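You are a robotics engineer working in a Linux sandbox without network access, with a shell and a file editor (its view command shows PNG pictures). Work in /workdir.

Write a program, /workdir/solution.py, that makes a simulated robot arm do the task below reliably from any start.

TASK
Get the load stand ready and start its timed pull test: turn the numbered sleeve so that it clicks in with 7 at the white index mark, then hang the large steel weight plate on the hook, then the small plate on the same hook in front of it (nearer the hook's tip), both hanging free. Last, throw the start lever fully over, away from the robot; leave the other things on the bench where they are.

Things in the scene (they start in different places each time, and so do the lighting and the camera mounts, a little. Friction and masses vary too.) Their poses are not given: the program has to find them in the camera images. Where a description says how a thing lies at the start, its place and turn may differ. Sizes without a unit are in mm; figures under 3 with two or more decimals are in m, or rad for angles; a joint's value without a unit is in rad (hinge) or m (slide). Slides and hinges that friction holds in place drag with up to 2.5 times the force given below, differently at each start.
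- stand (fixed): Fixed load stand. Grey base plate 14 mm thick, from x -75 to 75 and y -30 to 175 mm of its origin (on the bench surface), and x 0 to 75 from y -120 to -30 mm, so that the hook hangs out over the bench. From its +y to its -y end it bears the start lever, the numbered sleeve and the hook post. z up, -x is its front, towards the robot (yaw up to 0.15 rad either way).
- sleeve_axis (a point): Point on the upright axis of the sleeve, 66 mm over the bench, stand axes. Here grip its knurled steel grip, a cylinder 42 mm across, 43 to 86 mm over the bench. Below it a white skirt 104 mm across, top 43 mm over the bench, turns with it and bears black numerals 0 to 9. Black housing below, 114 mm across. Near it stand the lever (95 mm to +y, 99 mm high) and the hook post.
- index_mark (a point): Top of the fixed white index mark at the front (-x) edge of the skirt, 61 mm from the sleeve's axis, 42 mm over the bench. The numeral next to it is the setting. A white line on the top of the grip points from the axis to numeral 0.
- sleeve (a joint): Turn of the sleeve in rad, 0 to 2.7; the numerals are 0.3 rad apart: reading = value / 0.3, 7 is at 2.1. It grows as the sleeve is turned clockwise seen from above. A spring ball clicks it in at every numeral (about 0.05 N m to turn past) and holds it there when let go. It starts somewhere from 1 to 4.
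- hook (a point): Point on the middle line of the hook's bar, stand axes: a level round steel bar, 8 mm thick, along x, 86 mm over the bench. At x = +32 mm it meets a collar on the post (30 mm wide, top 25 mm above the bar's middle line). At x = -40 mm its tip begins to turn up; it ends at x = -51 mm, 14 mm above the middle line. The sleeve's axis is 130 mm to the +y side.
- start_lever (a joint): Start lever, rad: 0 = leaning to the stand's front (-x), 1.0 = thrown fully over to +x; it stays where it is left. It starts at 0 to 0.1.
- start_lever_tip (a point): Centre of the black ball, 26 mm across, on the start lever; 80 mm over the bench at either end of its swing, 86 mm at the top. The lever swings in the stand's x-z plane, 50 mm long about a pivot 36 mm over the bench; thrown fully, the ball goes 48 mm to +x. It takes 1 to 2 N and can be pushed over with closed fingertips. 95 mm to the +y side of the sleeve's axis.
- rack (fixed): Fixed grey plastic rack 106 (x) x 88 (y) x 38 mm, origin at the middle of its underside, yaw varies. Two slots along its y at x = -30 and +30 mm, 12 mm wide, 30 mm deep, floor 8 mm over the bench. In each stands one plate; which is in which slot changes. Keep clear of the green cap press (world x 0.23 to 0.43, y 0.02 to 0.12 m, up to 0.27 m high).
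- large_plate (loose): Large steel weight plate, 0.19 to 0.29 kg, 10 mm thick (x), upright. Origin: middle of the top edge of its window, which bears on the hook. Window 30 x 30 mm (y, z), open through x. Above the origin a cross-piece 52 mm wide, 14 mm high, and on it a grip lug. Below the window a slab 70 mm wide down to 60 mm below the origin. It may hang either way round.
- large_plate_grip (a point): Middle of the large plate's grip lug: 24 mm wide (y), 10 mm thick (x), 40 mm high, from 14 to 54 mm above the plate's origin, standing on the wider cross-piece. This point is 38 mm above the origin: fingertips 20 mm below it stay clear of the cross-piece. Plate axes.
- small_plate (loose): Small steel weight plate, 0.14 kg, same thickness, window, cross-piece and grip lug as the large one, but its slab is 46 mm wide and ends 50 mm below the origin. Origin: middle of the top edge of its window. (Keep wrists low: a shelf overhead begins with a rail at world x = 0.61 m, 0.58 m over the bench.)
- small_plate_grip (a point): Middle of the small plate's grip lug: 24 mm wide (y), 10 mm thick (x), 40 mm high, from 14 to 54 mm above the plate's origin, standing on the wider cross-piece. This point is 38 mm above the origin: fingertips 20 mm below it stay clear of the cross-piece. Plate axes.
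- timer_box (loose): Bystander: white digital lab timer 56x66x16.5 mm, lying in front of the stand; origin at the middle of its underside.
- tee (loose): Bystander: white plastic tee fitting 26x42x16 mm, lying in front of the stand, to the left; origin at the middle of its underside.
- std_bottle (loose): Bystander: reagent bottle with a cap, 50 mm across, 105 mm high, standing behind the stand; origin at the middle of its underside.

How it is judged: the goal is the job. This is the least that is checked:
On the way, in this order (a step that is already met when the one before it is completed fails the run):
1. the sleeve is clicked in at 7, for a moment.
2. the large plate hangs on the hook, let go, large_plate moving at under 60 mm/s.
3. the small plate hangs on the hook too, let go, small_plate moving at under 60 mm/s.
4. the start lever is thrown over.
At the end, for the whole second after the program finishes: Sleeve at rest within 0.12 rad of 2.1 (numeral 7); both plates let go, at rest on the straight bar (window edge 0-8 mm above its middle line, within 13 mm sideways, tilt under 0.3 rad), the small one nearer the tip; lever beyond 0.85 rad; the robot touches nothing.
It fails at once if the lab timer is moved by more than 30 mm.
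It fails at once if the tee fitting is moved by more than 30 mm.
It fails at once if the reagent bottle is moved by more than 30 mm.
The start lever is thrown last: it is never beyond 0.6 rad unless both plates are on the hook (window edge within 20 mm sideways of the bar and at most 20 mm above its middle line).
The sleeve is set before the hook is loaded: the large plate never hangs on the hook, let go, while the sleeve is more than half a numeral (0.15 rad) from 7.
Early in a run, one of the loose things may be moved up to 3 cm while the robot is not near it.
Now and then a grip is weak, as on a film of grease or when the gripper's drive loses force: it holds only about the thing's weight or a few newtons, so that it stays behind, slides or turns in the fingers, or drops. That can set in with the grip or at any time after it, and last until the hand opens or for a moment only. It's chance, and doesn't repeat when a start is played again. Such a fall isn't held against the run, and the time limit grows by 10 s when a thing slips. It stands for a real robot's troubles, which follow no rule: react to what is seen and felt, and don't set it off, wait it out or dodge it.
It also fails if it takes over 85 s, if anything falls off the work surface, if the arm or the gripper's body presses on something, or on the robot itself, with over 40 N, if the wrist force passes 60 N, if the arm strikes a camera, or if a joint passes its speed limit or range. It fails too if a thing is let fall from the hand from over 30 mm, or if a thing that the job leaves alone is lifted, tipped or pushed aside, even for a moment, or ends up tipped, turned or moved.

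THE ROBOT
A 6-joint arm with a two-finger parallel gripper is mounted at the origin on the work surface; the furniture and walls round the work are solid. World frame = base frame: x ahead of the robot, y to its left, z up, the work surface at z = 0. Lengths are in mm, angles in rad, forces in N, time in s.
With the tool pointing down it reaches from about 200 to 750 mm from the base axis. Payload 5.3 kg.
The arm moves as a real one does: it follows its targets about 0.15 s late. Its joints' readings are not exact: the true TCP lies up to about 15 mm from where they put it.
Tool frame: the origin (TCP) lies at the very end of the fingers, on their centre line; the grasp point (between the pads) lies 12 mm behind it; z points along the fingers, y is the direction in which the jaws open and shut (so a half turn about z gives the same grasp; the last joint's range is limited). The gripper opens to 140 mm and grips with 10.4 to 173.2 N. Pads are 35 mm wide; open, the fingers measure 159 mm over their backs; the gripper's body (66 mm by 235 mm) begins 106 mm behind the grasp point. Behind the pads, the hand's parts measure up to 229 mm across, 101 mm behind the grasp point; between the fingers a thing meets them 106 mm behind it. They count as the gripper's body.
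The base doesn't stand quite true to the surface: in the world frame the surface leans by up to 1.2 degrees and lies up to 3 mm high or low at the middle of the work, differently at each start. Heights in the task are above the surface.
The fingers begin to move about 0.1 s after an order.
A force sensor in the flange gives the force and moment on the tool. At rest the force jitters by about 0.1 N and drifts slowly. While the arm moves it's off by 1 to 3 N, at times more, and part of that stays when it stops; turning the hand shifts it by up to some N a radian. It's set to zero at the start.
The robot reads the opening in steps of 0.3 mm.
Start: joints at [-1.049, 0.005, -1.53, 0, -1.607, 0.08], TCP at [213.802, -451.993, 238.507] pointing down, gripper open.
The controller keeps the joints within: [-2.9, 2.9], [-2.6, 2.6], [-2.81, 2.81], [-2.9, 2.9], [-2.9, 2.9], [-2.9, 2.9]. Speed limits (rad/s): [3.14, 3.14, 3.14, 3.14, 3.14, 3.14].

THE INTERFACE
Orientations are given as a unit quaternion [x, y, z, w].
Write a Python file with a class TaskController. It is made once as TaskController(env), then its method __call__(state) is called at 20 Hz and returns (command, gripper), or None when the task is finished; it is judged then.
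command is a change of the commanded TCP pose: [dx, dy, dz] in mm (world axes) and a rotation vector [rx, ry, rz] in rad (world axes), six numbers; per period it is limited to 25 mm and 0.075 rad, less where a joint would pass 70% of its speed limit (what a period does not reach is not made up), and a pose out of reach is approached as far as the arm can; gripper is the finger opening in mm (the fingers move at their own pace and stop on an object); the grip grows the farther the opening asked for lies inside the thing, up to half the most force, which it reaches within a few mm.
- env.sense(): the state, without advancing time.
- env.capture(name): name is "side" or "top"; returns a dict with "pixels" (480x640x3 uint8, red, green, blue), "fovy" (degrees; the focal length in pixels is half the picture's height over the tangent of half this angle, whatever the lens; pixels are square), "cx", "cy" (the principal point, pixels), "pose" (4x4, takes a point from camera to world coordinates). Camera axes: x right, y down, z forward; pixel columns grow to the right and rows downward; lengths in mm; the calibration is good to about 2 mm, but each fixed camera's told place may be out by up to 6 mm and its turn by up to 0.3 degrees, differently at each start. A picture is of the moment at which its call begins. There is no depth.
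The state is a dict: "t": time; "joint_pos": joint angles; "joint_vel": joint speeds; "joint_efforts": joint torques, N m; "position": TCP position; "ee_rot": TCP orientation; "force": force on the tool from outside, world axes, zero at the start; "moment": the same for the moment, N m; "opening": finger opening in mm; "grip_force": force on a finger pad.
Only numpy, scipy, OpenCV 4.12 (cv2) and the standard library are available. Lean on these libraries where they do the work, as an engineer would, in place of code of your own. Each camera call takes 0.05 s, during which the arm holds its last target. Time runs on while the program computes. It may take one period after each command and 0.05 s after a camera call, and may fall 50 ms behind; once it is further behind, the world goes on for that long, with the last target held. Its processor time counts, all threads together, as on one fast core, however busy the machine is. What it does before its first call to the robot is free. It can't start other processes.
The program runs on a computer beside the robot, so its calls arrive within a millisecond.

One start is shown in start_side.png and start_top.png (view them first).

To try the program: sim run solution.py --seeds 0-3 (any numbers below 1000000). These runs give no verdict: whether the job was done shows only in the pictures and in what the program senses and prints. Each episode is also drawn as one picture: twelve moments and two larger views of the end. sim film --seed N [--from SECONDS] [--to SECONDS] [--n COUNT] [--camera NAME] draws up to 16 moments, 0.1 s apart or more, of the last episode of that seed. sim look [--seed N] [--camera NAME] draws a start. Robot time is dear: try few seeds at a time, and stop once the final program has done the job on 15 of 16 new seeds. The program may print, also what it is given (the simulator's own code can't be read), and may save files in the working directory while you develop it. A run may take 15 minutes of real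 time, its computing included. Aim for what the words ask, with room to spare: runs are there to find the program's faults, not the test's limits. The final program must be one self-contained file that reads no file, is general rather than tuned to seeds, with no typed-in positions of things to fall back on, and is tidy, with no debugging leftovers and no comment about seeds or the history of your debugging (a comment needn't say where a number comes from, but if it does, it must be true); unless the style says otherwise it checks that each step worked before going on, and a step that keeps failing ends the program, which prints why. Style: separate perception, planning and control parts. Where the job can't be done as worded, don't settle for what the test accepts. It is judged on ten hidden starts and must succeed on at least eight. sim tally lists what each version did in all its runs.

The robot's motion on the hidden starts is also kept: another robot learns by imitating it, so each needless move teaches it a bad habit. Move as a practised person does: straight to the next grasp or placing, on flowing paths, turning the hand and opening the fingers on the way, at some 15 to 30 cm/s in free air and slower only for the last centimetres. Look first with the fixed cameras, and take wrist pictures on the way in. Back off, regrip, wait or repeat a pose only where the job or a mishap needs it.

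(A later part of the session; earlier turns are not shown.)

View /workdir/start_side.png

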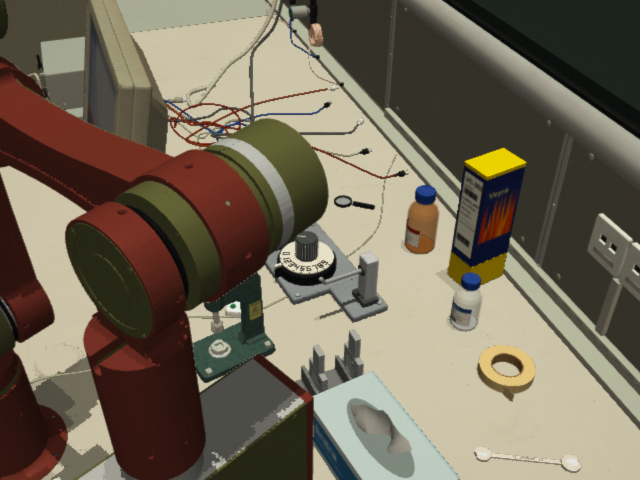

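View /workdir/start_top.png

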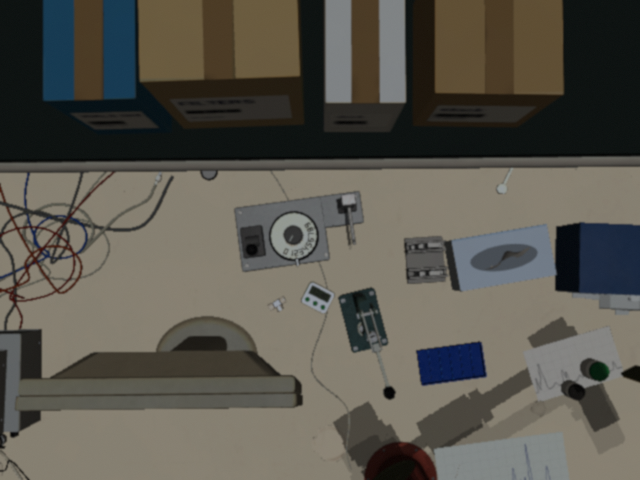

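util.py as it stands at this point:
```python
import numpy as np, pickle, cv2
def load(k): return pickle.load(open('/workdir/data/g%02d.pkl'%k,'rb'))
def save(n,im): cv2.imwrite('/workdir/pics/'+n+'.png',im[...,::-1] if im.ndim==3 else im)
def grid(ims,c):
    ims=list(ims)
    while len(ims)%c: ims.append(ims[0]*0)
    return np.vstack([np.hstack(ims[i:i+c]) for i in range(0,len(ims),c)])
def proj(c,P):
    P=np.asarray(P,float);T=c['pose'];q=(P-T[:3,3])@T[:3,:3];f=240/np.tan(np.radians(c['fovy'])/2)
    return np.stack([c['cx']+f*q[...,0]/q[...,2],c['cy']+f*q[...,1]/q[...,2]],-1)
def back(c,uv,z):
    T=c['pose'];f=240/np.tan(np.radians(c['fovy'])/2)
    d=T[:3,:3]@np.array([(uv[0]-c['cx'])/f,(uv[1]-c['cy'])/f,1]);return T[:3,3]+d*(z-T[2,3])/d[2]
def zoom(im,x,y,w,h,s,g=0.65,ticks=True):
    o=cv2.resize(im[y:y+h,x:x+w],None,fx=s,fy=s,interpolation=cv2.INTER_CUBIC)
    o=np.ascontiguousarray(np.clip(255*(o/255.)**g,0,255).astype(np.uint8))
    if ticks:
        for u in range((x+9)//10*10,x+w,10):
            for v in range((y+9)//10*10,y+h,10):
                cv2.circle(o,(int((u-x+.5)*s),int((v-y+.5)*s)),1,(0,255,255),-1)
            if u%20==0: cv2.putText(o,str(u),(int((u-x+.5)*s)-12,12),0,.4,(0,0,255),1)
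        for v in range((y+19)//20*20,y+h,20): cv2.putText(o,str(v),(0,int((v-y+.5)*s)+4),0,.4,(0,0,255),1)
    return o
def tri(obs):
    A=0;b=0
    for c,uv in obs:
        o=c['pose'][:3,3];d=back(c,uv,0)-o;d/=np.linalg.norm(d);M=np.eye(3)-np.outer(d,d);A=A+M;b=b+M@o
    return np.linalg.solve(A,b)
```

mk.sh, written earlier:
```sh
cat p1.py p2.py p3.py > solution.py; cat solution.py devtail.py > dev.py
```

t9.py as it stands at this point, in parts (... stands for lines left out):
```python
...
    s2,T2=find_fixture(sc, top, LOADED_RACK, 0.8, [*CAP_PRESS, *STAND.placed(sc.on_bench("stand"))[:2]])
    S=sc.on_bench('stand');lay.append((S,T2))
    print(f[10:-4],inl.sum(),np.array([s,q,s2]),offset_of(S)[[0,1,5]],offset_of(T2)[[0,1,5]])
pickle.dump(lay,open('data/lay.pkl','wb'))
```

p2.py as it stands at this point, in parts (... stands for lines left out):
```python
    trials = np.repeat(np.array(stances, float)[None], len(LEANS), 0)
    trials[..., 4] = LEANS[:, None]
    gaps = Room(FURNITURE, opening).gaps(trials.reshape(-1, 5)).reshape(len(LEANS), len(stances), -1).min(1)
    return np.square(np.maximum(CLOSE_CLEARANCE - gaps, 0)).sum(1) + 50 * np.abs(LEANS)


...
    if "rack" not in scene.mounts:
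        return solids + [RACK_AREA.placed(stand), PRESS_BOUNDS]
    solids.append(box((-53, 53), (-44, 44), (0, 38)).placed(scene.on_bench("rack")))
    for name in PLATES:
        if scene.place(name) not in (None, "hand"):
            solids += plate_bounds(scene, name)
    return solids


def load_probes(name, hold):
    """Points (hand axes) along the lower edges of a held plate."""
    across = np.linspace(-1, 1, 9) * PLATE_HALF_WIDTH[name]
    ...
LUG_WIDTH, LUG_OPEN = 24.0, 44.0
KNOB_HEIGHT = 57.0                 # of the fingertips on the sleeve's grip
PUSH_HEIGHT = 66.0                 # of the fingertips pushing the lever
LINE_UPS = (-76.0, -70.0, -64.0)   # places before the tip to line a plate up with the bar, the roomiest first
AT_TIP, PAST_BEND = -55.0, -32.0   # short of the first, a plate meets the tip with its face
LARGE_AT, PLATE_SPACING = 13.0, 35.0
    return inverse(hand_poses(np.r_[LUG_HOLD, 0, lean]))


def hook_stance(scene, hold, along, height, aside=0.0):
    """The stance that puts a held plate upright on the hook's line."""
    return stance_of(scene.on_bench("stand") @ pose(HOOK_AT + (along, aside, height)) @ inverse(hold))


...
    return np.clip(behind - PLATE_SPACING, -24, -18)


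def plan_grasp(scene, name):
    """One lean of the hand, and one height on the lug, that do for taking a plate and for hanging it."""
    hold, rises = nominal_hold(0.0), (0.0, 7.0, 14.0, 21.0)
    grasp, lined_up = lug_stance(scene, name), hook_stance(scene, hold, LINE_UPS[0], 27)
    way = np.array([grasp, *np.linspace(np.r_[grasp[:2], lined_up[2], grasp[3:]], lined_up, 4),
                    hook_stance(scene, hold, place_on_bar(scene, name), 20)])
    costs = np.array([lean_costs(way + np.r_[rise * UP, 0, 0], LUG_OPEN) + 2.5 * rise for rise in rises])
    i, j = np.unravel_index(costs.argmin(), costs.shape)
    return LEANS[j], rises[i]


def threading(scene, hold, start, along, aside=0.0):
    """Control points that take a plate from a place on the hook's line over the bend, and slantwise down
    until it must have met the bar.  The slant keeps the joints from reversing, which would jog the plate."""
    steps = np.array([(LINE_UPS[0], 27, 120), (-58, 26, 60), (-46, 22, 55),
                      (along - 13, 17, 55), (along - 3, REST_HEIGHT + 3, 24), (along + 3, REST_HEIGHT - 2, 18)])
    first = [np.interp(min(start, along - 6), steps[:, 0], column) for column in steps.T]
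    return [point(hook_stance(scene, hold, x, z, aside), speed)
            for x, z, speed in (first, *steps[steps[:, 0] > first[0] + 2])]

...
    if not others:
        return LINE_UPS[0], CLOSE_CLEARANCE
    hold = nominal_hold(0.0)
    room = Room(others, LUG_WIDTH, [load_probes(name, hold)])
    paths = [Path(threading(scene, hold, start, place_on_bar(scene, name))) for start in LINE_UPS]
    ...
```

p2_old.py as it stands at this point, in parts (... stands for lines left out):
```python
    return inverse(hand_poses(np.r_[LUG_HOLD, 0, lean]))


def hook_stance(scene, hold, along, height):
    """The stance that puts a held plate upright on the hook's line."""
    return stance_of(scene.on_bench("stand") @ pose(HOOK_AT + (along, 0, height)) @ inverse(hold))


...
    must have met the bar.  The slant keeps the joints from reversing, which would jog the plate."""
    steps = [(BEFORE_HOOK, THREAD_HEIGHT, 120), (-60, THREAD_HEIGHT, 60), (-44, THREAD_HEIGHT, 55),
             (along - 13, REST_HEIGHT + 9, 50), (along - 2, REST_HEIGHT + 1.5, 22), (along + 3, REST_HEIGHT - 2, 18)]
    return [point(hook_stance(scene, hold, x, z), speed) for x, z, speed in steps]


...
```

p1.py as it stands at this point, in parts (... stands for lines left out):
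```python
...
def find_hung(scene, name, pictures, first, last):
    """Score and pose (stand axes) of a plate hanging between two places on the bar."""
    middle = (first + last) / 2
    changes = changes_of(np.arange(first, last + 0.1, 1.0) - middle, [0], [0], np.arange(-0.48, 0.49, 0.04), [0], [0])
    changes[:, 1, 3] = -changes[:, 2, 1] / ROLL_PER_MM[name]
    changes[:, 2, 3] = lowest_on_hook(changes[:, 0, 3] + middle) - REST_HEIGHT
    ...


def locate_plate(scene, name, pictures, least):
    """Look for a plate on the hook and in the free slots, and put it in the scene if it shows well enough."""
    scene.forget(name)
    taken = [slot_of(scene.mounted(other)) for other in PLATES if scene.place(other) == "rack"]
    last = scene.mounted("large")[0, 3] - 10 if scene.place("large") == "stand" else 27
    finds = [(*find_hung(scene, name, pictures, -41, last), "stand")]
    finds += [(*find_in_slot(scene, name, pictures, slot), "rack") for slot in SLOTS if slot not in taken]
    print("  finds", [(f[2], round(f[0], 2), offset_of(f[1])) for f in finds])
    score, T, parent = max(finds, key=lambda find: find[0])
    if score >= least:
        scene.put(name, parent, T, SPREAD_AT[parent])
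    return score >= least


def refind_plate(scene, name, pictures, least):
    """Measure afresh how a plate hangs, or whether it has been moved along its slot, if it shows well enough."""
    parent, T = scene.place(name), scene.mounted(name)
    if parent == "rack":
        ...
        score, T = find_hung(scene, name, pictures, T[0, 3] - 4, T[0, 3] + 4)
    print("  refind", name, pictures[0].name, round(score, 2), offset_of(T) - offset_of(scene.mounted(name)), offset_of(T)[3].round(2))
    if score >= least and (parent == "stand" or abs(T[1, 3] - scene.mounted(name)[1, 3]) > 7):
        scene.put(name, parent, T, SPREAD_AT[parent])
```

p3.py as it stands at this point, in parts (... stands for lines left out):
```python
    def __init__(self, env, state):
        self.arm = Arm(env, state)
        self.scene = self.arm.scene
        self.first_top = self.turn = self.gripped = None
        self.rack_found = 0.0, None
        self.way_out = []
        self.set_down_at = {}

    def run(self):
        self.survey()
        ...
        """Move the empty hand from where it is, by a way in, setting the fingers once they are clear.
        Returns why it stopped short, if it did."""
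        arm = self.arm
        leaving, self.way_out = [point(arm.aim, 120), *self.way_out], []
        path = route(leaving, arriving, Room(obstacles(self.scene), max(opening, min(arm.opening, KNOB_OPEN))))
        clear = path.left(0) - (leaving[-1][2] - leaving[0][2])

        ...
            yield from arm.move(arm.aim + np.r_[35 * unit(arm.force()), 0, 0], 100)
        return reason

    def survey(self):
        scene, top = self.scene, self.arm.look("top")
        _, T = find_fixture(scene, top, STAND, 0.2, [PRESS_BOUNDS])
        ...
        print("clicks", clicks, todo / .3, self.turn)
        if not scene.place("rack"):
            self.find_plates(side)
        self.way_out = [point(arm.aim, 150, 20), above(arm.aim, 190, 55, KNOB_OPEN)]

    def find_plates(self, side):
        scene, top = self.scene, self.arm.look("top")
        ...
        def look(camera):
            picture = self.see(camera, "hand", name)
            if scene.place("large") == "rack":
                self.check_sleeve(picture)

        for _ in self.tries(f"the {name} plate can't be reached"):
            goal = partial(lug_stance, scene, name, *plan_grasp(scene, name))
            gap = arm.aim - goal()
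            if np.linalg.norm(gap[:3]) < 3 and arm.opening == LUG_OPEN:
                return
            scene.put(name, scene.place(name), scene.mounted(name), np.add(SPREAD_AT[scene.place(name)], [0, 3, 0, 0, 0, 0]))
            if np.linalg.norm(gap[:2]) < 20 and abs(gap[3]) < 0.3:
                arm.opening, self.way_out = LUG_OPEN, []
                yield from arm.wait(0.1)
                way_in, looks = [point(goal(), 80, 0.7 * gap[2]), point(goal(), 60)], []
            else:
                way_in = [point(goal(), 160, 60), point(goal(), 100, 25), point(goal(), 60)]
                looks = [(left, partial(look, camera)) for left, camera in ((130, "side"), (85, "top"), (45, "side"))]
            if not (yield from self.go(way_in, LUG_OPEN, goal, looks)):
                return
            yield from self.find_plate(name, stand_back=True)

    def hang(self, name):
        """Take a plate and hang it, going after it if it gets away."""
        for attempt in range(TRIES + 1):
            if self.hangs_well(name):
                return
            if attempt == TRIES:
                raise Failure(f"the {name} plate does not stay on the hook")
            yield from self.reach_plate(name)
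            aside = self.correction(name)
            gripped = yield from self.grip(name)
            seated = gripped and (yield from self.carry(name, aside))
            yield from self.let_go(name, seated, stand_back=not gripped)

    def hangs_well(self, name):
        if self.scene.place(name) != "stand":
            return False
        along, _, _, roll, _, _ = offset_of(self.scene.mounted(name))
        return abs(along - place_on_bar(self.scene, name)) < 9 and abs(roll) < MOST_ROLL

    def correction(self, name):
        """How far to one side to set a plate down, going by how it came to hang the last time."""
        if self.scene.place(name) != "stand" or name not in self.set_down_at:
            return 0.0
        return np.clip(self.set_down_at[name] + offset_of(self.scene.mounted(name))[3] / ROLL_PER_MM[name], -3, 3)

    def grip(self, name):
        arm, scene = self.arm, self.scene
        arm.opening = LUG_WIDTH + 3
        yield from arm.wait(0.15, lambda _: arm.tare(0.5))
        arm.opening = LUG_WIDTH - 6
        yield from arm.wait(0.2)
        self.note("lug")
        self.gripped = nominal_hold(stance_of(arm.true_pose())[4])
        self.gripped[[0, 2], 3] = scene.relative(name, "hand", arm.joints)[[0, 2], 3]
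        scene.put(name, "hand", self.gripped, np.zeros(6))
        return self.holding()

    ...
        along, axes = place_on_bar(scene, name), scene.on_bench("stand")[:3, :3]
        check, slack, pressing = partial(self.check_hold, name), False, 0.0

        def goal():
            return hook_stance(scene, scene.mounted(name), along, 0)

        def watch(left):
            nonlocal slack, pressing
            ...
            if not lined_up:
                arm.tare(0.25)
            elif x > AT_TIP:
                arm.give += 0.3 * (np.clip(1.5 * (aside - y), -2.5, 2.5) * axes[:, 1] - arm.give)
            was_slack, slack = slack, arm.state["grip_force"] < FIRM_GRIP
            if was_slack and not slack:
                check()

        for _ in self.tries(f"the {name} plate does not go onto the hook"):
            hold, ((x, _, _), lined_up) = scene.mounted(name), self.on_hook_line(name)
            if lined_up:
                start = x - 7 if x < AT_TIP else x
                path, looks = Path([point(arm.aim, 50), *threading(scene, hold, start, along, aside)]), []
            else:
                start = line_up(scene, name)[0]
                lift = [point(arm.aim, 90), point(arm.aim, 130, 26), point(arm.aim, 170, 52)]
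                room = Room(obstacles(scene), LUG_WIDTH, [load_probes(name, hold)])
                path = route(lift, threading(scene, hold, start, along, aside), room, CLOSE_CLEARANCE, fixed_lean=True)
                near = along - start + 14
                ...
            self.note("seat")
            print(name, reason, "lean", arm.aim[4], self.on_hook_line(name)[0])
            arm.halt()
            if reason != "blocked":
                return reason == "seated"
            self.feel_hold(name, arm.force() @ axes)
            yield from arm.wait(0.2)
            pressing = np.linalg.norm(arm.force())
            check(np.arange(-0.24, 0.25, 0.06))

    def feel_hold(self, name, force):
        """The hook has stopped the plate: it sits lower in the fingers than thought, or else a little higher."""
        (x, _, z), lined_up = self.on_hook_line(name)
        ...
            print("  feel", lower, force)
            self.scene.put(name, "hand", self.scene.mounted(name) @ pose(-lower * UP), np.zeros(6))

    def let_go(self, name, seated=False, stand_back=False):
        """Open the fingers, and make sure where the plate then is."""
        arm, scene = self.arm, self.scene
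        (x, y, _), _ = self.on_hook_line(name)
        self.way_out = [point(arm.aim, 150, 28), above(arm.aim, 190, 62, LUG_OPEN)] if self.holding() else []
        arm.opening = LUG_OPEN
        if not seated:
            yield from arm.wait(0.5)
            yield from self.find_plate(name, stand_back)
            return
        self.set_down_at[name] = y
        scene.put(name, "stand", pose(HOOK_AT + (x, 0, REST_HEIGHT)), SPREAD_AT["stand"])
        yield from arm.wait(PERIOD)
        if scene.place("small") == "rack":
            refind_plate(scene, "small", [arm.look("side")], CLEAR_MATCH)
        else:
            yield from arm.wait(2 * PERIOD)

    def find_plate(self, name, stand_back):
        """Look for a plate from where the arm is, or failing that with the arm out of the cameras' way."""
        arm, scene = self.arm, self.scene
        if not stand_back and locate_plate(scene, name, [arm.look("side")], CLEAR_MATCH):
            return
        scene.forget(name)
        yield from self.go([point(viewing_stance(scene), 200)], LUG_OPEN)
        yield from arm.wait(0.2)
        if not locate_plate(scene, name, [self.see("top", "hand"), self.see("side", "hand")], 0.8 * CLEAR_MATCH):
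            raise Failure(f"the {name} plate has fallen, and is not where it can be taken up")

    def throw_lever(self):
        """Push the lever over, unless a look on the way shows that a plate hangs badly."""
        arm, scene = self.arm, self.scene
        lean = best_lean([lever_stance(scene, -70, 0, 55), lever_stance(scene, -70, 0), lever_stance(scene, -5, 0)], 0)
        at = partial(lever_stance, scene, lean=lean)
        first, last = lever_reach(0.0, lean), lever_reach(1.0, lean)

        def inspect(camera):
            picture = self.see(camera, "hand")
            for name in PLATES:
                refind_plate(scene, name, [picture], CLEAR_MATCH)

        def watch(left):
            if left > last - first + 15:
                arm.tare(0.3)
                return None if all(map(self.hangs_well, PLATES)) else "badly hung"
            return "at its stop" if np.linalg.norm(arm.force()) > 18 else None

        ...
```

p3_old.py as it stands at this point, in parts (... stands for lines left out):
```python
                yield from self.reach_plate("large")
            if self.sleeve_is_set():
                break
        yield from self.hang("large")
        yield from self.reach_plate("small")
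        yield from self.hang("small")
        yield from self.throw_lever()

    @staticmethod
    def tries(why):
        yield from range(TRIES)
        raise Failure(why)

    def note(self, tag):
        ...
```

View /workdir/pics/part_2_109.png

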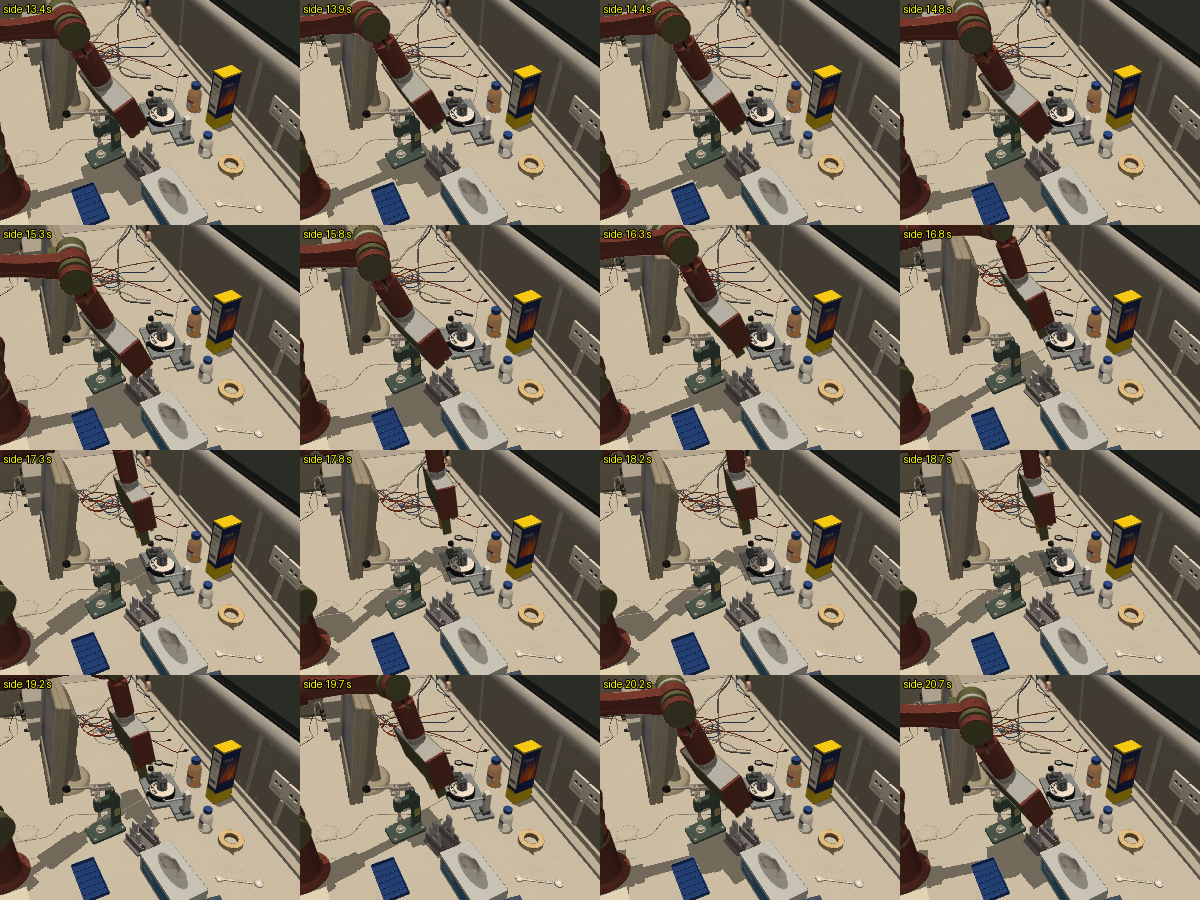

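```bash
cd /workdir && cat p1.py p2.py > pp.py; cat > t19.py <<'E'
from util import *
from pp import *
import pp
np.set_printoptions(precision=2,suppress=True,linewidth=220)
lay=pickle.load(open('data/lay.pkl','rb'));seeds=[13]+list(range(100,160))
room=Room(FURNITURE,LUG_OPEN);room.probes=np.vstack([room.probes,lattice(np.linspace(-33,33,5),np.linspace(-117,117,20),(-118,)),lattice((-33,33),np.linspace(-117,117,20),(-135,-160))])
for sd,(S,R) in zip(seeds,lay):
  if sd==117: R=pose((464.5,-10,0),-.23*UP)
  for n in PLATES:
    sc=Scene();sc.put('stand','bench',S,np.zeros(6));sc.put('rack','bench',R,np.zeros(6));sc.put(n,'rack',in_slot(n,-30),np.zeros(6))
    hold=nominal_hold(0);g=lug_stance(sc,n);lu=hook_stance(sc,hold,-76,27);al=place_on_bar(sc,n)
    A=np.array([g,g+[0,0,25,0,0],*np.linspace(np.r_[g[:2],lu[2],g[3:]],lu,4)[:3]]);B=np.array([lu,hook_stance(sc,hold,-40,22),hook_stance(sc,hold,al,12)])
    def gap(st,r,l):
        st=st.copy();st[:,2]+=r;st[:,4]=l;return room.gaps(st).min()
    rs=(0,7,14,21);GA=np.array([[gap(A,r,l) for l in LEANS] for r in rs]);GB=np.array([[gap(B,r,l) for l in LEANS] for r in rs])
    out=[]
    for k in (0,5,10,15):
        M=np.minimum(GA[:,:len(LEANS)-k],GB[:,k:]);i,j=np.unravel_index(np.minimum(M,13).argmax(),M.shape);out.append((M[i,j],rs[i],LEANS[j]))
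    if out[0][0]<10: print(sd,n,np.array(out).ravel())
E
python3 t19.py
```

```text
101 large [ 9.22 21.    0.24 10.77 21.    0.1  15.07 21.    0.02 15.06 21.   -0.06]
101 small [ 4.28 21.    0.12  7.03 21.    0.02  9.16 21.   -0.06  9.16 21.   -0.06]
109 large [-1.32 21.    0.34 -1.23 21.    0.2   4.86 21.    0.04 10.55 21.   -0.04]
109 small [-2.43 21.    0.38 -2.35 21.    0.1   1.16 21.   -0.04  2.48 21.   -0.06]
117 large [ 9.59 21.    0.16 14.02 21.    0.06 19.46  0.   -0.04 13.67  0.   -0.12]
117 small [ 8.43  7.    0.06 17.15  0.   -0.02 13.67  0.   -0.12 13.67  0.   -0.12]
128 large [ 3.38 21.    0.04 10.18 21.   -0.06 14.87 21.   -0.14 15.94 21.   -0.16]
128 small [ 0.79 21.   -0.06  5.48 21.   -0.14  7.57 21.   -0.18  7.57 21.   -0.18]
130 large [ 9.85 21.    0.04 15.5  21.   -0.04 14.6  14.   -0.14 15.94 14.   -0.16]
130 small [ 6.11 21.   -0.04 11.9  21.   -0.14 13.44 21.   -0.16 13.44 21.   -0.16]
143 large [ 1.64 21.    0.14  8.03 21.    0.06 15.16 21.   -0.04 17.8  21.   -0.08]
143 small [-1.32 21.    0.04  5.78 21.   -0.04  9.7  21.   -0.1   9.7  21.   -0.1 ]
```

```bash
cd /workdir && python3 - <<'E'
def rep(a,b):
    global s
    assert s.count(a)==1,a
    s=s.replace(a,b)
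s=open('p2.py').read()
i=s.index('def plan_grasp(');j=s.index('def threading')
s=s[:i]+'''def plan_grasp(scene, name):
    """The hand's lean and height on the lug for taking a plate, and how much more it leans for hanging it.
    The press limits the first, the shelf the last; a low grip and an upright plate are preferred."""
    hold, grasp = nominal_hold(0.0), lug_stance(scene, name)
    at_hook = [hook_stance(scene, hold, x, z) for x, z in ((LINE_UPS[0], 27), (place_on_bar(scene, name), 18))]
    lifted = np.r_[grasp[:2], at_hook[0][2], grasp[3:]]
    taking = [grasp, (grasp + lifted) / 2, *np.linspace(lifted, at_hook[0], 4)[:3]]
    plans = []
    for rise in (0.0, 7.0, 14.0, 21.0):
        take, hang = (lean_costs(np.array(way) + np.r_[rise * UP, 0, 0], LUG_OPEN) for way in (taking, at_hook))
        for more in (0, 5, 10):
            costs = take[:len(take) - more] + hang[more:] + 2.5 * rise + 5 * more
            plans.append((costs.min(), LEANS[costs.argmin()], rise, LEANS[more] - LEANS[0]))
    return min(plans)[1:]


'''+s[j:]
rep("+ 50 * np.abs(LEANS)","+ 30 * np.abs(LEANS)")
rep("(-58, 26, 60), (-46, 22, 55)","(-60, 24, 60), (-46, 21.7, 55)")
rep("def hook_stance(scene, hold, along, height, aside=0.0):","def hook_stance(scene, hold, along, height):")
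rep("(along, aside, height)","(along, 0, height)")
rep("def threading(scene, hold, start, along, aside=0.0):","def threading(scene, hold, start, along):")
rep("hook_stance(scene, hold, x, z, aside)","hook_stance(scene, hold, x, z)")
rep("(-76.0, -70.0, -64.0)","(-76.0, -70.0, -65.0)")
open('p2.py','w').write(s)

s=open('p1.py').read()
rep('''if it shows well enough."""
    parent, T = scene.place(name), scene.mounted(name)''','''near where it
    is thought to be.  Returns whether it shows well enough there."""
    parent, T = scene.place(name), scene.mounted(name)''')
rep("along its slot, near where it","along its slot, near where it")
rep('''> 7):
        scene.put(name, parent, T, SPREAD_AT[parent])
''','''> 7):
        scene.put(name, parent, T, SPREAD_AT[parent])
    return score >= least
''')
rep('''== "stand" else 27''','''== "stand" else 24''')
rep('''    last = scene.mounted("large")[0, 3] - 10 if''','''    last = max(scene.mounted("large")[0, 3] - 10, -40) if''')
rep("    changes = changes_of(np.arange(first, last + 0.1, 1.0) - middle, [0], [0], np.arange(-0.48, 0.49, 0.04), [0], [0])","    changes = changes_of(np.arange(first, last + 0.1, 1.0) - middle, [0], [0], np.arange(-0.6, 0.61, 0.04), [0], [0])")
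open('p1.py','w').write(s)

s=open('p3.py').read()
rep('''        self.set_down_at = {}
''','''        self.pitch = 0.0
        self.set_down_at = {}
        self.seen_hanging = set()
''')
rep('''            for name in PLATES:
                yield from self.hang(name)
            if (yield from self.throw_lever()):
                return print("Done: the sleeve is at 7, both plates hang and the lever is over.")
''','''            yield from self.hang("large")
            if self.scene.place("small") != "stand":
                yield from self.reach_plate("small")
            if self.hangs_well("large"):
                yield from self.hang("small")
                if (yield from self.throw_lever()):
                    print("Done: the sleeve is at 7, both plates hang and the lever is over.")
                    return
''')
rep('''                self.check_sleeve(picture)

        for _ in self.tries(f"the {name} plate can't be reached"):
            goal = partial(lug_stance, scene, name, *plan_grasp(scene, name))
            gap = arm.aim - goal()
            if np.linalg.norm(gap[:3]) < 3 and arm.opening == LUG_OPEN:
                return
''','''                self.check_sleeve(picture)
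            elif name == "small":
                self.inspect(picture, ["large"])

        if self.at_lug == name:
            return
        for _ in self.tries(f"the {name} plate can't be reached"):
            lean, rise, self.pitch = plan_grasp(scene, name)
            goal = partial(lug_stance, scene, name, lean, rise)
            gap = arm.aim - goal()
''')
rep('''            if not (yield from self.go(way_in, LUG_OPEN, goal, looks)):
                return
''','''            if not (yield from self.go(way_in, LUG_OPEN, goal, looks)):
                self.at_lug = name
                self.leave_upwards()
                return
''')
rep("self.first_top = self.turn = self.gripped = None","self.first_top = self.turn = self.at_lug = self.gripped = None")
rep('''        leaving, self.way_out = [point(arm.aim, 120), *self.way_out], []
''','''        leaving = [point(arm.aim, 120), *(self.way_out() if self.way_out else [])]
        self.way_out = self.at_lug = None
''')
rep("        self.way_out = []\n        self.pitch","        self.way_out = None\n        self.pitch")
rep('''        self.way_out = [point(arm.aim, 150, 20), above(arm.aim, 190, 55, KNOB_OPEN)]
''','''        self.leave_upwards()
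''')
rep("arm.opening, self.way_out = LUG_OPEN, []","arm.opening, self.way_out = LUG_OPEN, None")
i=s.index('    def hang(self');j=s.index('    def correction(')
s=s[:i]+'''    def hang(self, name):
        """Take a plate and hang it, going after it if it gets away.  If it is felt to settle on the bar,
        the look that confirms this is left for the way to the next step."""
        for attempt in range(TRIES + 1):
            if self.scene.place(name) == "stand" and name not in self.seen_hanging:
                yield from self.find_plate(name)
            if self.hangs_well(name):
                return
            if attempt == TRIES:
                raise Failure(f"the {name} plate does not stay on the hook")
            yield from self.reach_plate(name)
            aside = self.correction(name)
            gripped = yield from self.grip(name)
            seated = gripped and (yield from self.carry(name, aside))
            yield from self.let_go(name, seated, stand_back=not gripped)
            if seated:
                return

    def inspect(self, picture, names):
        for name in names:
            if self.scene.place(name) == "stand" and refind_plate(self.scene, name, [picture], CLEAR_MATCH):
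                self.seen_hanging.add(name)

    def hangs_well(self, name):
        if name not in self.seen_hanging:
            return False
        along, _, _, roll, _, _ = offset_of(self.scene.mounted(name))
        return abs(along - place_on_bar(self.scene, name)) < 9 and abs(roll) < MOST_ROLL

'''+s[j:]
rep('''        self.note("lug")
''','''        self.note("lug")
        self.at_lug = None
        self.seen_hanging.discard(name)
''')
rep('''        def goal():
            return hook_stance(scene, scene.mounted(name), along, 0)
''','''        def hold():
            return scene.mounted(name) @ pose((0, -aside, 0), (0, self.pitch, 0))

        def goal():
            return hook_stance(scene, hold(), along, 0)
''')
rep("            hold, ((x, _, _), lined_up) = scene.mounted(name), self.on_hook_line(name)\n","            (x, _, _), lined_up = self.on_hook_line(name)\n")
s=s.replace("threading(scene, hold, start, along, aside)","threading(scene, hold(), start, along)").replace("load_probes(name, hold)","load_probes(name, scene.mounted(name))")
rep("np.clip(1.5 * (aside - y), -2.5, 2.5)","np.clip(aside - y, -2, 2)")
rep('''            if reason != "blocked":
                return reason == "seated"
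''','''            if reason == "seated":
                yield from self.centre(name, aside)
                return arm.state["grip_force"] > FIRM_GRIP and self.on_hook_line(name)[0][2] < REST_HEIGHT + 3
            if reason != "blocked":
                return False
''')
rep('''    def feel_hold(''','''    def centre(self, name, aside):
        """Wait for a sticking joint to bring the plate to the middle of the bar: set down off it, it hangs askew."""
        arm = self.arm

        def off():
            return aside - self.on_hook_line(name)[0][1]

        if abs(off()) * ROLL_PER_MM[name] > 0.12:
            arm.give = 1.3 * off() * self.scene.on_bench("stand")[:3, 1]
            yield from arm.wait(2.0, lambda _: abs(off()) < 0.5)
            print("  centred", arm.state["t"], off())
            arm.halt()

    def feel_hold(''')
i=s.index('    def let_go(');j=s.index('    def throw_lever(')
s=s[:i]+'''    def let_go(self, name, seated=False, stand_back=False):
        """Open the fingers, and look where the plates then are."""
        arm, scene = self.arm, self.scene
        (x, y, _), _ = self.on_hook_line(name)
        self.way_out, arm.opening = None, LUG_OPEN
        if self.holding():
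            self.leave_upwards()
        if not seated:
            yield from arm.wait(0.5)
            yield from self.find_plate(name, stand_back)
            return
        self.set_down_at[name] = y
        scene.put(name, "stand", pose(HOOK_AT + (x, 0, REST_HEIGHT)), SPREAD_AT["stand"])
        yield from arm.wait(PERIOD)
        if scene.place("small") == "rack":
            side = arm.look("side")
            self.inspect(side, [name])
            refind_plate(scene, "small", [side], CLEAR_MATCH)
        else:
            yield from arm.wait(2 * PERIOD)

    def find_plate(self, name, stand_back=False):
        """Look for a plate from where the arm is, or failing that with the arm out of the cameras' way."""
        arm, scene = self.arm, self.scene
        if stand_back or not locate_plate(scene, name, [arm.look("side")], CLEAR_MATCH):
            scene.forget(name)
            yield from self.go([point(viewing_stance(scene), 200)], LUG_OPEN)
            yield from arm.wait(0.2)
            side, top = self.see("side", "hand"), self.see("top", "hand")
            if not any(locate_plate(scene, name, pictures, 0.8 * CLEAR_MATCH) for pictures in ([side, top], [side], [top])):
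                raise Failure(f"the {name} plate has fallen, and is neither on the hook nor in the rack")
        self.seen_hanging.discard(name)
        if scene.place(name) == "stand":
            self.seen_hanging.add(name)

'''+s[j:]
rep('''        def inspect(camera):
            picture = self.see(camera, "hand")
            for name in PLATES:
                refind_plate(scene, name, [picture], CLEAR_MATCH)

        def watch(left):
            if left > last - first + 15:
                arm.tare(0.3)
                return None if all(map(self.hangs_well, PLATES)) else "badly hung"
''','''        def inspect(camera):
            self.inspect(self.see(camera, "hand"), PLATES)

        def watch(left):
            if left > last - first + 15:
                arm.tare(0.3)
            if left < last - first + 45 and not all(map(self.hangs_well, PLATES)):
                return "badly hung"
''')
rep('''"""Push the lever over, unless a look on the way shows that a plate hangs badly."""''','''"""Push the lever over, if looks on the way show both plates hanging well.  Returns whether it did."""''')
rep('''    def survey(self):''','''    def leave_upwards(self):
        """The fingers are either side of something: the next move must begin by rising."""
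        self.way_out = lambda: [point(self.arm.aim, 150, 25), above(self.arm.aim, 190, 60, self.arm.opening)]

    def survey(self):''')
open('p3.py','w').write(s)
s=open('p3.py').read()
s=s.replace("        self.way_out = lambda: [point(self.arm.aim, 150, 25), above(self.arm.aim, 190, 60, self.arm.opening)]\n","XX")
i=s.index('    def leave_upwards');j=s.index('    def survey(self)');s=s[:i]+s[j:]
rep('''        leaving = [point(arm.aim, 120), *(self.way_out() if self.way_out else [])]
        self.way_out = self.at_lug = None
''','''        leaving = [point(arm.aim, 120)]
        if self.astride:
            leaving += [point(arm.aim, 150, 25), above(arm.aim, 190, 60, arm.opening)]
        self.astride = None
''')
rep('''                self.at_lug = name
                self.leave_upwards()
''','''                self.astride = name
''')
rep('''        self.way_out, arm.opening = None, LUG_OPEN
        if self.holding():
            self.leave_upwards()
''','''        self.astride, arm.opening = "released" if self.holding() else None, LUG_OPEN
''')
rep("        self.leave_upwards()\n",'        self.astride = "knob"\n')
rep("if self.at_lug == name:","if self.astride == name:")
rep("        self.at_lug = None\n","")
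rep("self.first_top = self.turn = self.at_lug = self.gripped = None","self.first_top = self.turn = self.gripped = None")
rep("        self.way_out = None\n","        self.astride = None        # what the open fingers are either side of, if anything\n")
rep("arm.opening, self.way_out = LUG_OPEN, None","arm.opening, self.astride = LUG_OPEN, None")
open('p3.py','w').write(s)
E
grep -n "way_out\|at_lug" p3.py; sh mk.sh; sim run inj.py --seeds 109,120,133 | grep -v drawn
```

```text
seed 109: ran (40.2 s, 0.9 s of it while the program computed)
  peaks (forces smoothed over 0.04 s; joint_speed as a share of its limit): {'wrist_N': 29.02, 'joint_speed': 0.42}
  printed:
    knob1 t=8.7 [ -0.14  -1.07 -11.05] F [-0.7  -1.89  2.35] grip 51.0 41.0 64.0 give [ 0.04  0.   -0.03]
    clicks 6 6.0 2.129301687433082
    margin 0.7975668 0.76462173 False
    >> injected at [-187.1  -111.06  -18.02]
      held [ 1.  0. -8.  0.  0.  0.] -0.03 -0.03
    seat t=13.6 [-179.86  -55.62   95.22] F [-1.55  2.81 -0.63] grip 0.0 20.4 18.0 give [0. 0. 0.]
    large lost lean 0.1406506479319912 [-177.68  -54.73   53.09]
      finds [('stand', np.float32(-0.02), array([-32.  , -81.05,  90.  ,  -0.28,   0.  ,   0.  ])), ('rack', np.float32(0.24), array([-31.,   0.,  68.,   0.,   0.,   0.]))]
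      held [0.5 0.  0.  0.  0.  0. ] 0.28 0.28
      held [0.5 0.  0.  0.  0.  0. ] 0.21 0.21
    >> injected at [-57.13   1.01  24.5 ]
    seat t=19.0 [-1.09 -0.09 51.13] F [0.74 0.47 3.74] grip 0.6 24.0 18.0 give [ 0.01  0.12 -0.  ]
    large seated lean 0.24172643447814865 [ 7.08 -0.09 10.32]
      finds [('stand', np.float32(0.09), array([-35.  , -89.49,  92.43,   0.32,   0.  ,   0.  ])), ('rack', np.float32(-0.03), array([-28.65,   0.  ,  67.98,   0.  ,   0.03,   0.  ]))]
      finds [('stand', np.float32(0.18), array([-33., -85.,  90.,   0.,   0.,   0.])), ('rack', np.float32(-0.04), array([-29.65,   2.  ,  67.98,   0.  ,   0.03,   0.  ]))]
    seat t=25.9 [15.51 -0.14 23.74] F [-0.5   0.42  2.47] grip 23.4 23.7 18.0 give [ 0.01  0.13 -0.  ]
    large None lean 0.24059706487935434 [16.33 -0.15  3.03]
      finds [('stand', np.float32(0.09), array([ 13.  , -85.57,  90.  ,   0.04,   0.  ,   0.  ])), ('rack', np.float32(-0.03), array([-33.7 ,  -3.  ,  67.92,   0.  ,  -0.06,   0.  ]))]
      finds [('stand', np.float32(0.16), array([ 13.  , -85.57,  90.  ,   0.04,   0.  ,   0.  ])), ('rack', np.float32(-0.03), array([-29.65,   1.  ,  67.98,   0.  ,   0.03,   0.  ]))]
      refind large side 0.14 [ 0. -0. -0. -0. -0. -0.] 0.04
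      refind large top 0.2 [0. 0. 0. 0. 0. 0.] 0.04
      refind large side 0.13 [ 0. -0. -0. -0. -0. -0.] 0.04
      held [0.5 0.  0.  0.  0.  0. ] 0.25 0.25
      held [0.5 0.  0.  0.  0.  0. ] 0.26 0.26
    >> injected at [-63.85  -1.65  28.3 ]
    seat t=33.2 [-50.11   2.33  43.97] F [-22.26  -1.86  25.62] grip 86.6 23.4 18.0 give [0.01 0.11 0.  ]
    small blocked lean 0.16185749900967386 [-50.24   2.32  23.11]
      feel 5.109321535278752 [-22.12  -3.1   25.62]
      held [-3.3   0.   -9.95  0.    0.06  0.  ] 0.14 -0.01
      held [ -2.   0. -10.   0.   0.   0.] 0.21 0.05
    seat t=35.1 [-19.88   1.81  35.54] F [-6.38  0.43  9.05] grip 86.6 23.4 18.0 give [0.02 0.37 0.  ]
    small seated lean 0.16185844566196605 [-21.95   1.8    4.68]
      refind large side 0.14 [ 1.    0.57  0.   -0.04  0.    0.  ] 0.0
      refind small side 0.17 [-1.    1.    0.   -0.16  0.    0.  ] -0.16
      refind large top 0.2 [-1.   -0.57  0.    0.04  0.    0.  ] 0.04
      refind small top 0.1 [-1.   -0.25 -0.    0.04  0.    0.  ] -0.12
    lever t=38.3 [-16.12 139.26  65.52] F [-4.5  -0.32 -1.61] grip 1.6 0.6 0.0 give [0. 0. 0.]
    lever 0.9500000000000001
    Done: the sleeve is at 7, both plates hang and the lever is over.
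    LOG r28877_84 stand [639.99 157.42  -0.06] rack [471.27 -18.25   0.32] t=38.9
seed 120: ran (23.22 s, 0.82 s of it while the program computed)
  peaks (forces smoothed over 0.04 s; joint_speed as a share of its limit): {'wrist_N': 24.01, 'joint_speed': 0.56}
  printed:
    knob1 t=8.8 [ -2.49  -2.05 -11.22] F [-10.   -13.71   7.89] grip 53.2 41.3 64.0 give [-1.62 -3.51 -0.27]
    clicks 6 6.0 2.0943951023931953
    margin 0.8118606 0.7730005 False
    >> injected at [-160.45  -26.13  -18.05]
      held [  1.   0. -24.   0.   0.   0.] -0.02 -0.02
    seat t=13.4 [-107.22  -36.62  120.13] F [0.55 0.36 1.35] grip 0.0 20.4 18.0 give [0. 0. 0.]
    large lost lean 0.3213277027806107 [-110.18  -36.75   99.94]
      finds [('stand', np.float32(-0.02), array([ -6.  , -84.43,  90.  ,  -0.04,   0.  ,   0.  ])), ('rack', np.float32(0.22), array([-30.,   2.,  68.,   0.,   0.,   0.]))]
      held [ 0.5  0.  -2.   0.   0.   0. ] 0.13 0.13
      held [1.5 0.  0.  0.  0.  0. ] 0.24 0.24
    >> injected at [-57.16   2.99  19.55]
    seat t=18.9 [13.08  1.01 30.69] F [-1.14 -2.68  4.29] grip 3.3 24.0 18.0 give [ 0.04 -0.8   0.  ]
    large seated lean 0.32292718592235276 [ 9.65  1.03 10.21]
      finds [('stand', np.float32(-0.01), array([-13.  , -83.86,  90.  ,  -0.08,   0.  ,   0.  ])), ('rack', np.float32(-0.03), array([-28.3 ,  -2.  ,  67.92,   0.  ,   0.06,   0.  ]))]
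      finds [('stand', np.float32(-0.02), array([-31.  , -92.1 ,  90.  ,   0.52,   0.  ,   0.  ])), ('rack', np.float32(-0.03), array([-29.,  -3.,  68.,   0.,   0.,   0.]))]
      finds [('stand', np.float32(-0.02), array([ -8.  , -86.71,  90.  ,   0.12,   0.  ,   0.  ])), ('rack', np.float32(-0.03), array([-28.3 ,  -2.  ,  67.92,   0.  ,   0.06,   0.  ]))]
      finds [('stand', np.float32(0.05), array([  0.  , -89.49,  90.  ,   0.32,   0.  ,   0.  ])), ('rack', np.float32(0.04), array([-29.,  -3.,  68.,   0.,   0.,   0.]))]
    Stopped: the large plate has fallen, and is neither on the hook nor in the rack
    LOG r28880_81 stand [672.73  82.68   0.05] rack [547.52 -31.09   0.2 ] t=21.5
seed 133: ran (39.26 s, 0.41 s of it while the program computed)
  peaks (forces smoothed over 0.04 s; joint_speed as a share of its limit): {'wrist_N': 33.92, 'joint_speed': 0.35}
  printed:
    knob1 t=7.6 [ -0.19  -0.48 -11.22] F [  1.86 -12.95  12.11] grip 51.5 41.3 64.0 give [ 0.21 -1.84  1.13]
    clicks 3 3.0000000000000004 2.0943951023931953
    margin 0.7702606 0.4386375 False
    >> injected at [-125.56 -155.51  -18.01]
      held [ -1.5   0.  -30.    0.    0.    0. ] 0.06 -0.03
    seat t=11.8 [-105.64  -96.77   56.44] F [-0.74  0.27 -2.32] grip 0.0 20.4 18.0 give [0. 0. 0.]
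    large lost lean 0.08065952249981677 [-106.32  -96.64    5.53]
      finds [('stand', np.float32(0.05), array([-10., -85.,  90.,   0.,   0.,   0.])), ('rack', np.float32(0.15), array([-29.,   5.,  68.,   0.,   0.,   0.]))]
      held [ 0.5  0.  -2.   0.   0.   0. ] 0.2 0.2
      held [0. 0. 0. 0. 0. 0.] 0.18 0.18
    >> injected at [-55.63   1.04  23.89]
    seat t=17.0 [ 7.07 -0.13 30.83] F [-0.99 -0.04  4.1 ] grip 0.9 24.0 18.0 give [-0.01  0.1  -0.  ]
    large seated lean 0.08108793820022958 [ 7.45 -0.13 10.08]
      finds [('stand', np.float32(0.12), array([-32.  , -86.71,  90.  ,   0.12,   0.  ,   0.  ])), ('rack', np.float32(0.01), array([-29.65,   2.  ,  67.98,   0.  ,   0.03,   0.  ]))]
      held [ 2.  0. -2.  0.  0.  0.] 0.0 0.01
    seat t=20.6 [-0.48 -0.84 36.02] F [-10.78  -1.98  13.02] grip 86.6 23.4 18.0 give [-0.06  0.42  0.  ]
    large down early lean 0.08123004331070437 [-0.04 -0.86 14.89]
      finds [('stand', np.float32(0.21), array([ -5.  , -85.57,  90.  ,   0.04,   0.  ,   0.  ])), ('rack', np.float32(0.01), array([-33.7 ,   2.  ,  67.92,   0.  ,  -0.06,   0.  ]))]
    seat t=23.1 [13.62 -0.64 25.69] F [-5.43 -0.45  7.84] grip 85.3 23.4 18.0 give [-0.04  0.33  0.  ]
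    large seated lean 0.08006666351915828 [14.06 -0.68  3.93]
      refind large side 0.19 [ 1.   -1.14  0.    0.08  0.    0.  ] 0.08
      refind small side 0.19 [-0.34 -0.78  0.    0.    0.   -0.  ] 0.0
      refind large side 0.23 [ 1.    1.14 -0.   -0.08 -0.   -0.  ] 0.0
      refind large top 0.22 [0. 0. 0. 0. 0. 0.] 0.0
      refind large side -1.0 [ 0. -0. -0. -0. -0. -0.] 0.0
      held [0. 0. 0. 0. 0. 0.] 0.22 0.22
      held [ 0.  0. -2.  0.  0.  0.] 0.21 0.21
    >> injected at [-63.79   0.21  27.4 ]
    seat t=27.7 [-51.71   3.39  43.87] F [-17.66  -3.    20.75] grip 86.6 23.4 18.0 give [ 0.04 -0.32  0.  ]
    small blocked lean 0.0010609579406797476 [-51.5    3.36  23.11]
      feel 5.108734193927347 [-17.9   -0.6   20.75]
      held [-2.3   0.   -9.95  0.    0.06  0.  ] 0.17 -0.01
      held [ -2.   0. -10.   0.   0.   0.] 0.06 0.14
    seat t=29.6 [-18.63   2.07  35.53] F [-5.01 -1.44  9.07] grip 86.6 23.4 18.0 give [-0.03  0.26 -0.  ]
    small seated lean 0.06106095794067975 [-18.8    2.06   4.76]
      refind large side 0.21 [-1.    0.57 -0.   -0.04 -0.   -0.  ] -0.04
      refind small side 0.21 [ 1.    1.97 -0.   -0.32 -0.   -0.  ] -0.32
      refind large top 0.13 [0. 0. 0. 0. 0. 0.] -0.04
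      refind small top 0.06 [ 0.   -0.24 -0.    0.04  0.    0.  ] -0.28
      refind large side 0.23 [ 0. -0. -0. -0. -0. -0.] -0.04
      refind large top -1.0 [ 0.   -0.57  0.    0.04  0.    0.  ] 0.0
      refind large side 0.23 [ 0. -0. -0. -0. -0. -0.] -0.04
    seat t=33.6 [-17.03  13.22  33.02] F [-1.25  2.51 11.48] grip 80.2 26.8 18.0 give [0. 0. 0.]
    small seated lean 0.01999999999999988 [-17.04  13.2    3.98]
      centred 34.1583 -0.4177174595558675
      refind large side 0.23 [0. 0. 0. 0. 0. 0.] -0.04
      refind small side 0.22 [-2.   -0.75  0.    0.12  0.    0.  ] 0.12
      refind large top 0.12 [ 0.   -0.57  0.    0.04  0.    0.  ] 0.0
      refind small top 0.11 [0. 0. 0. 0. 0. 0.] 0.12
    lever t=37.4 [-16.52 139.78  65.54] F [-3.85 -0.01 -3.15] grip 1.8 0.6 0.0 give [0. 0. 0.]
    lever 0.9500000000000001
    Done: the sleeve is at 7, both plates hang and the lever is over.
    LOG r28884_82 stand [553.01 287.33   0.13] rack [490.51  28.9   -0.15] t=37.9
3 run
```

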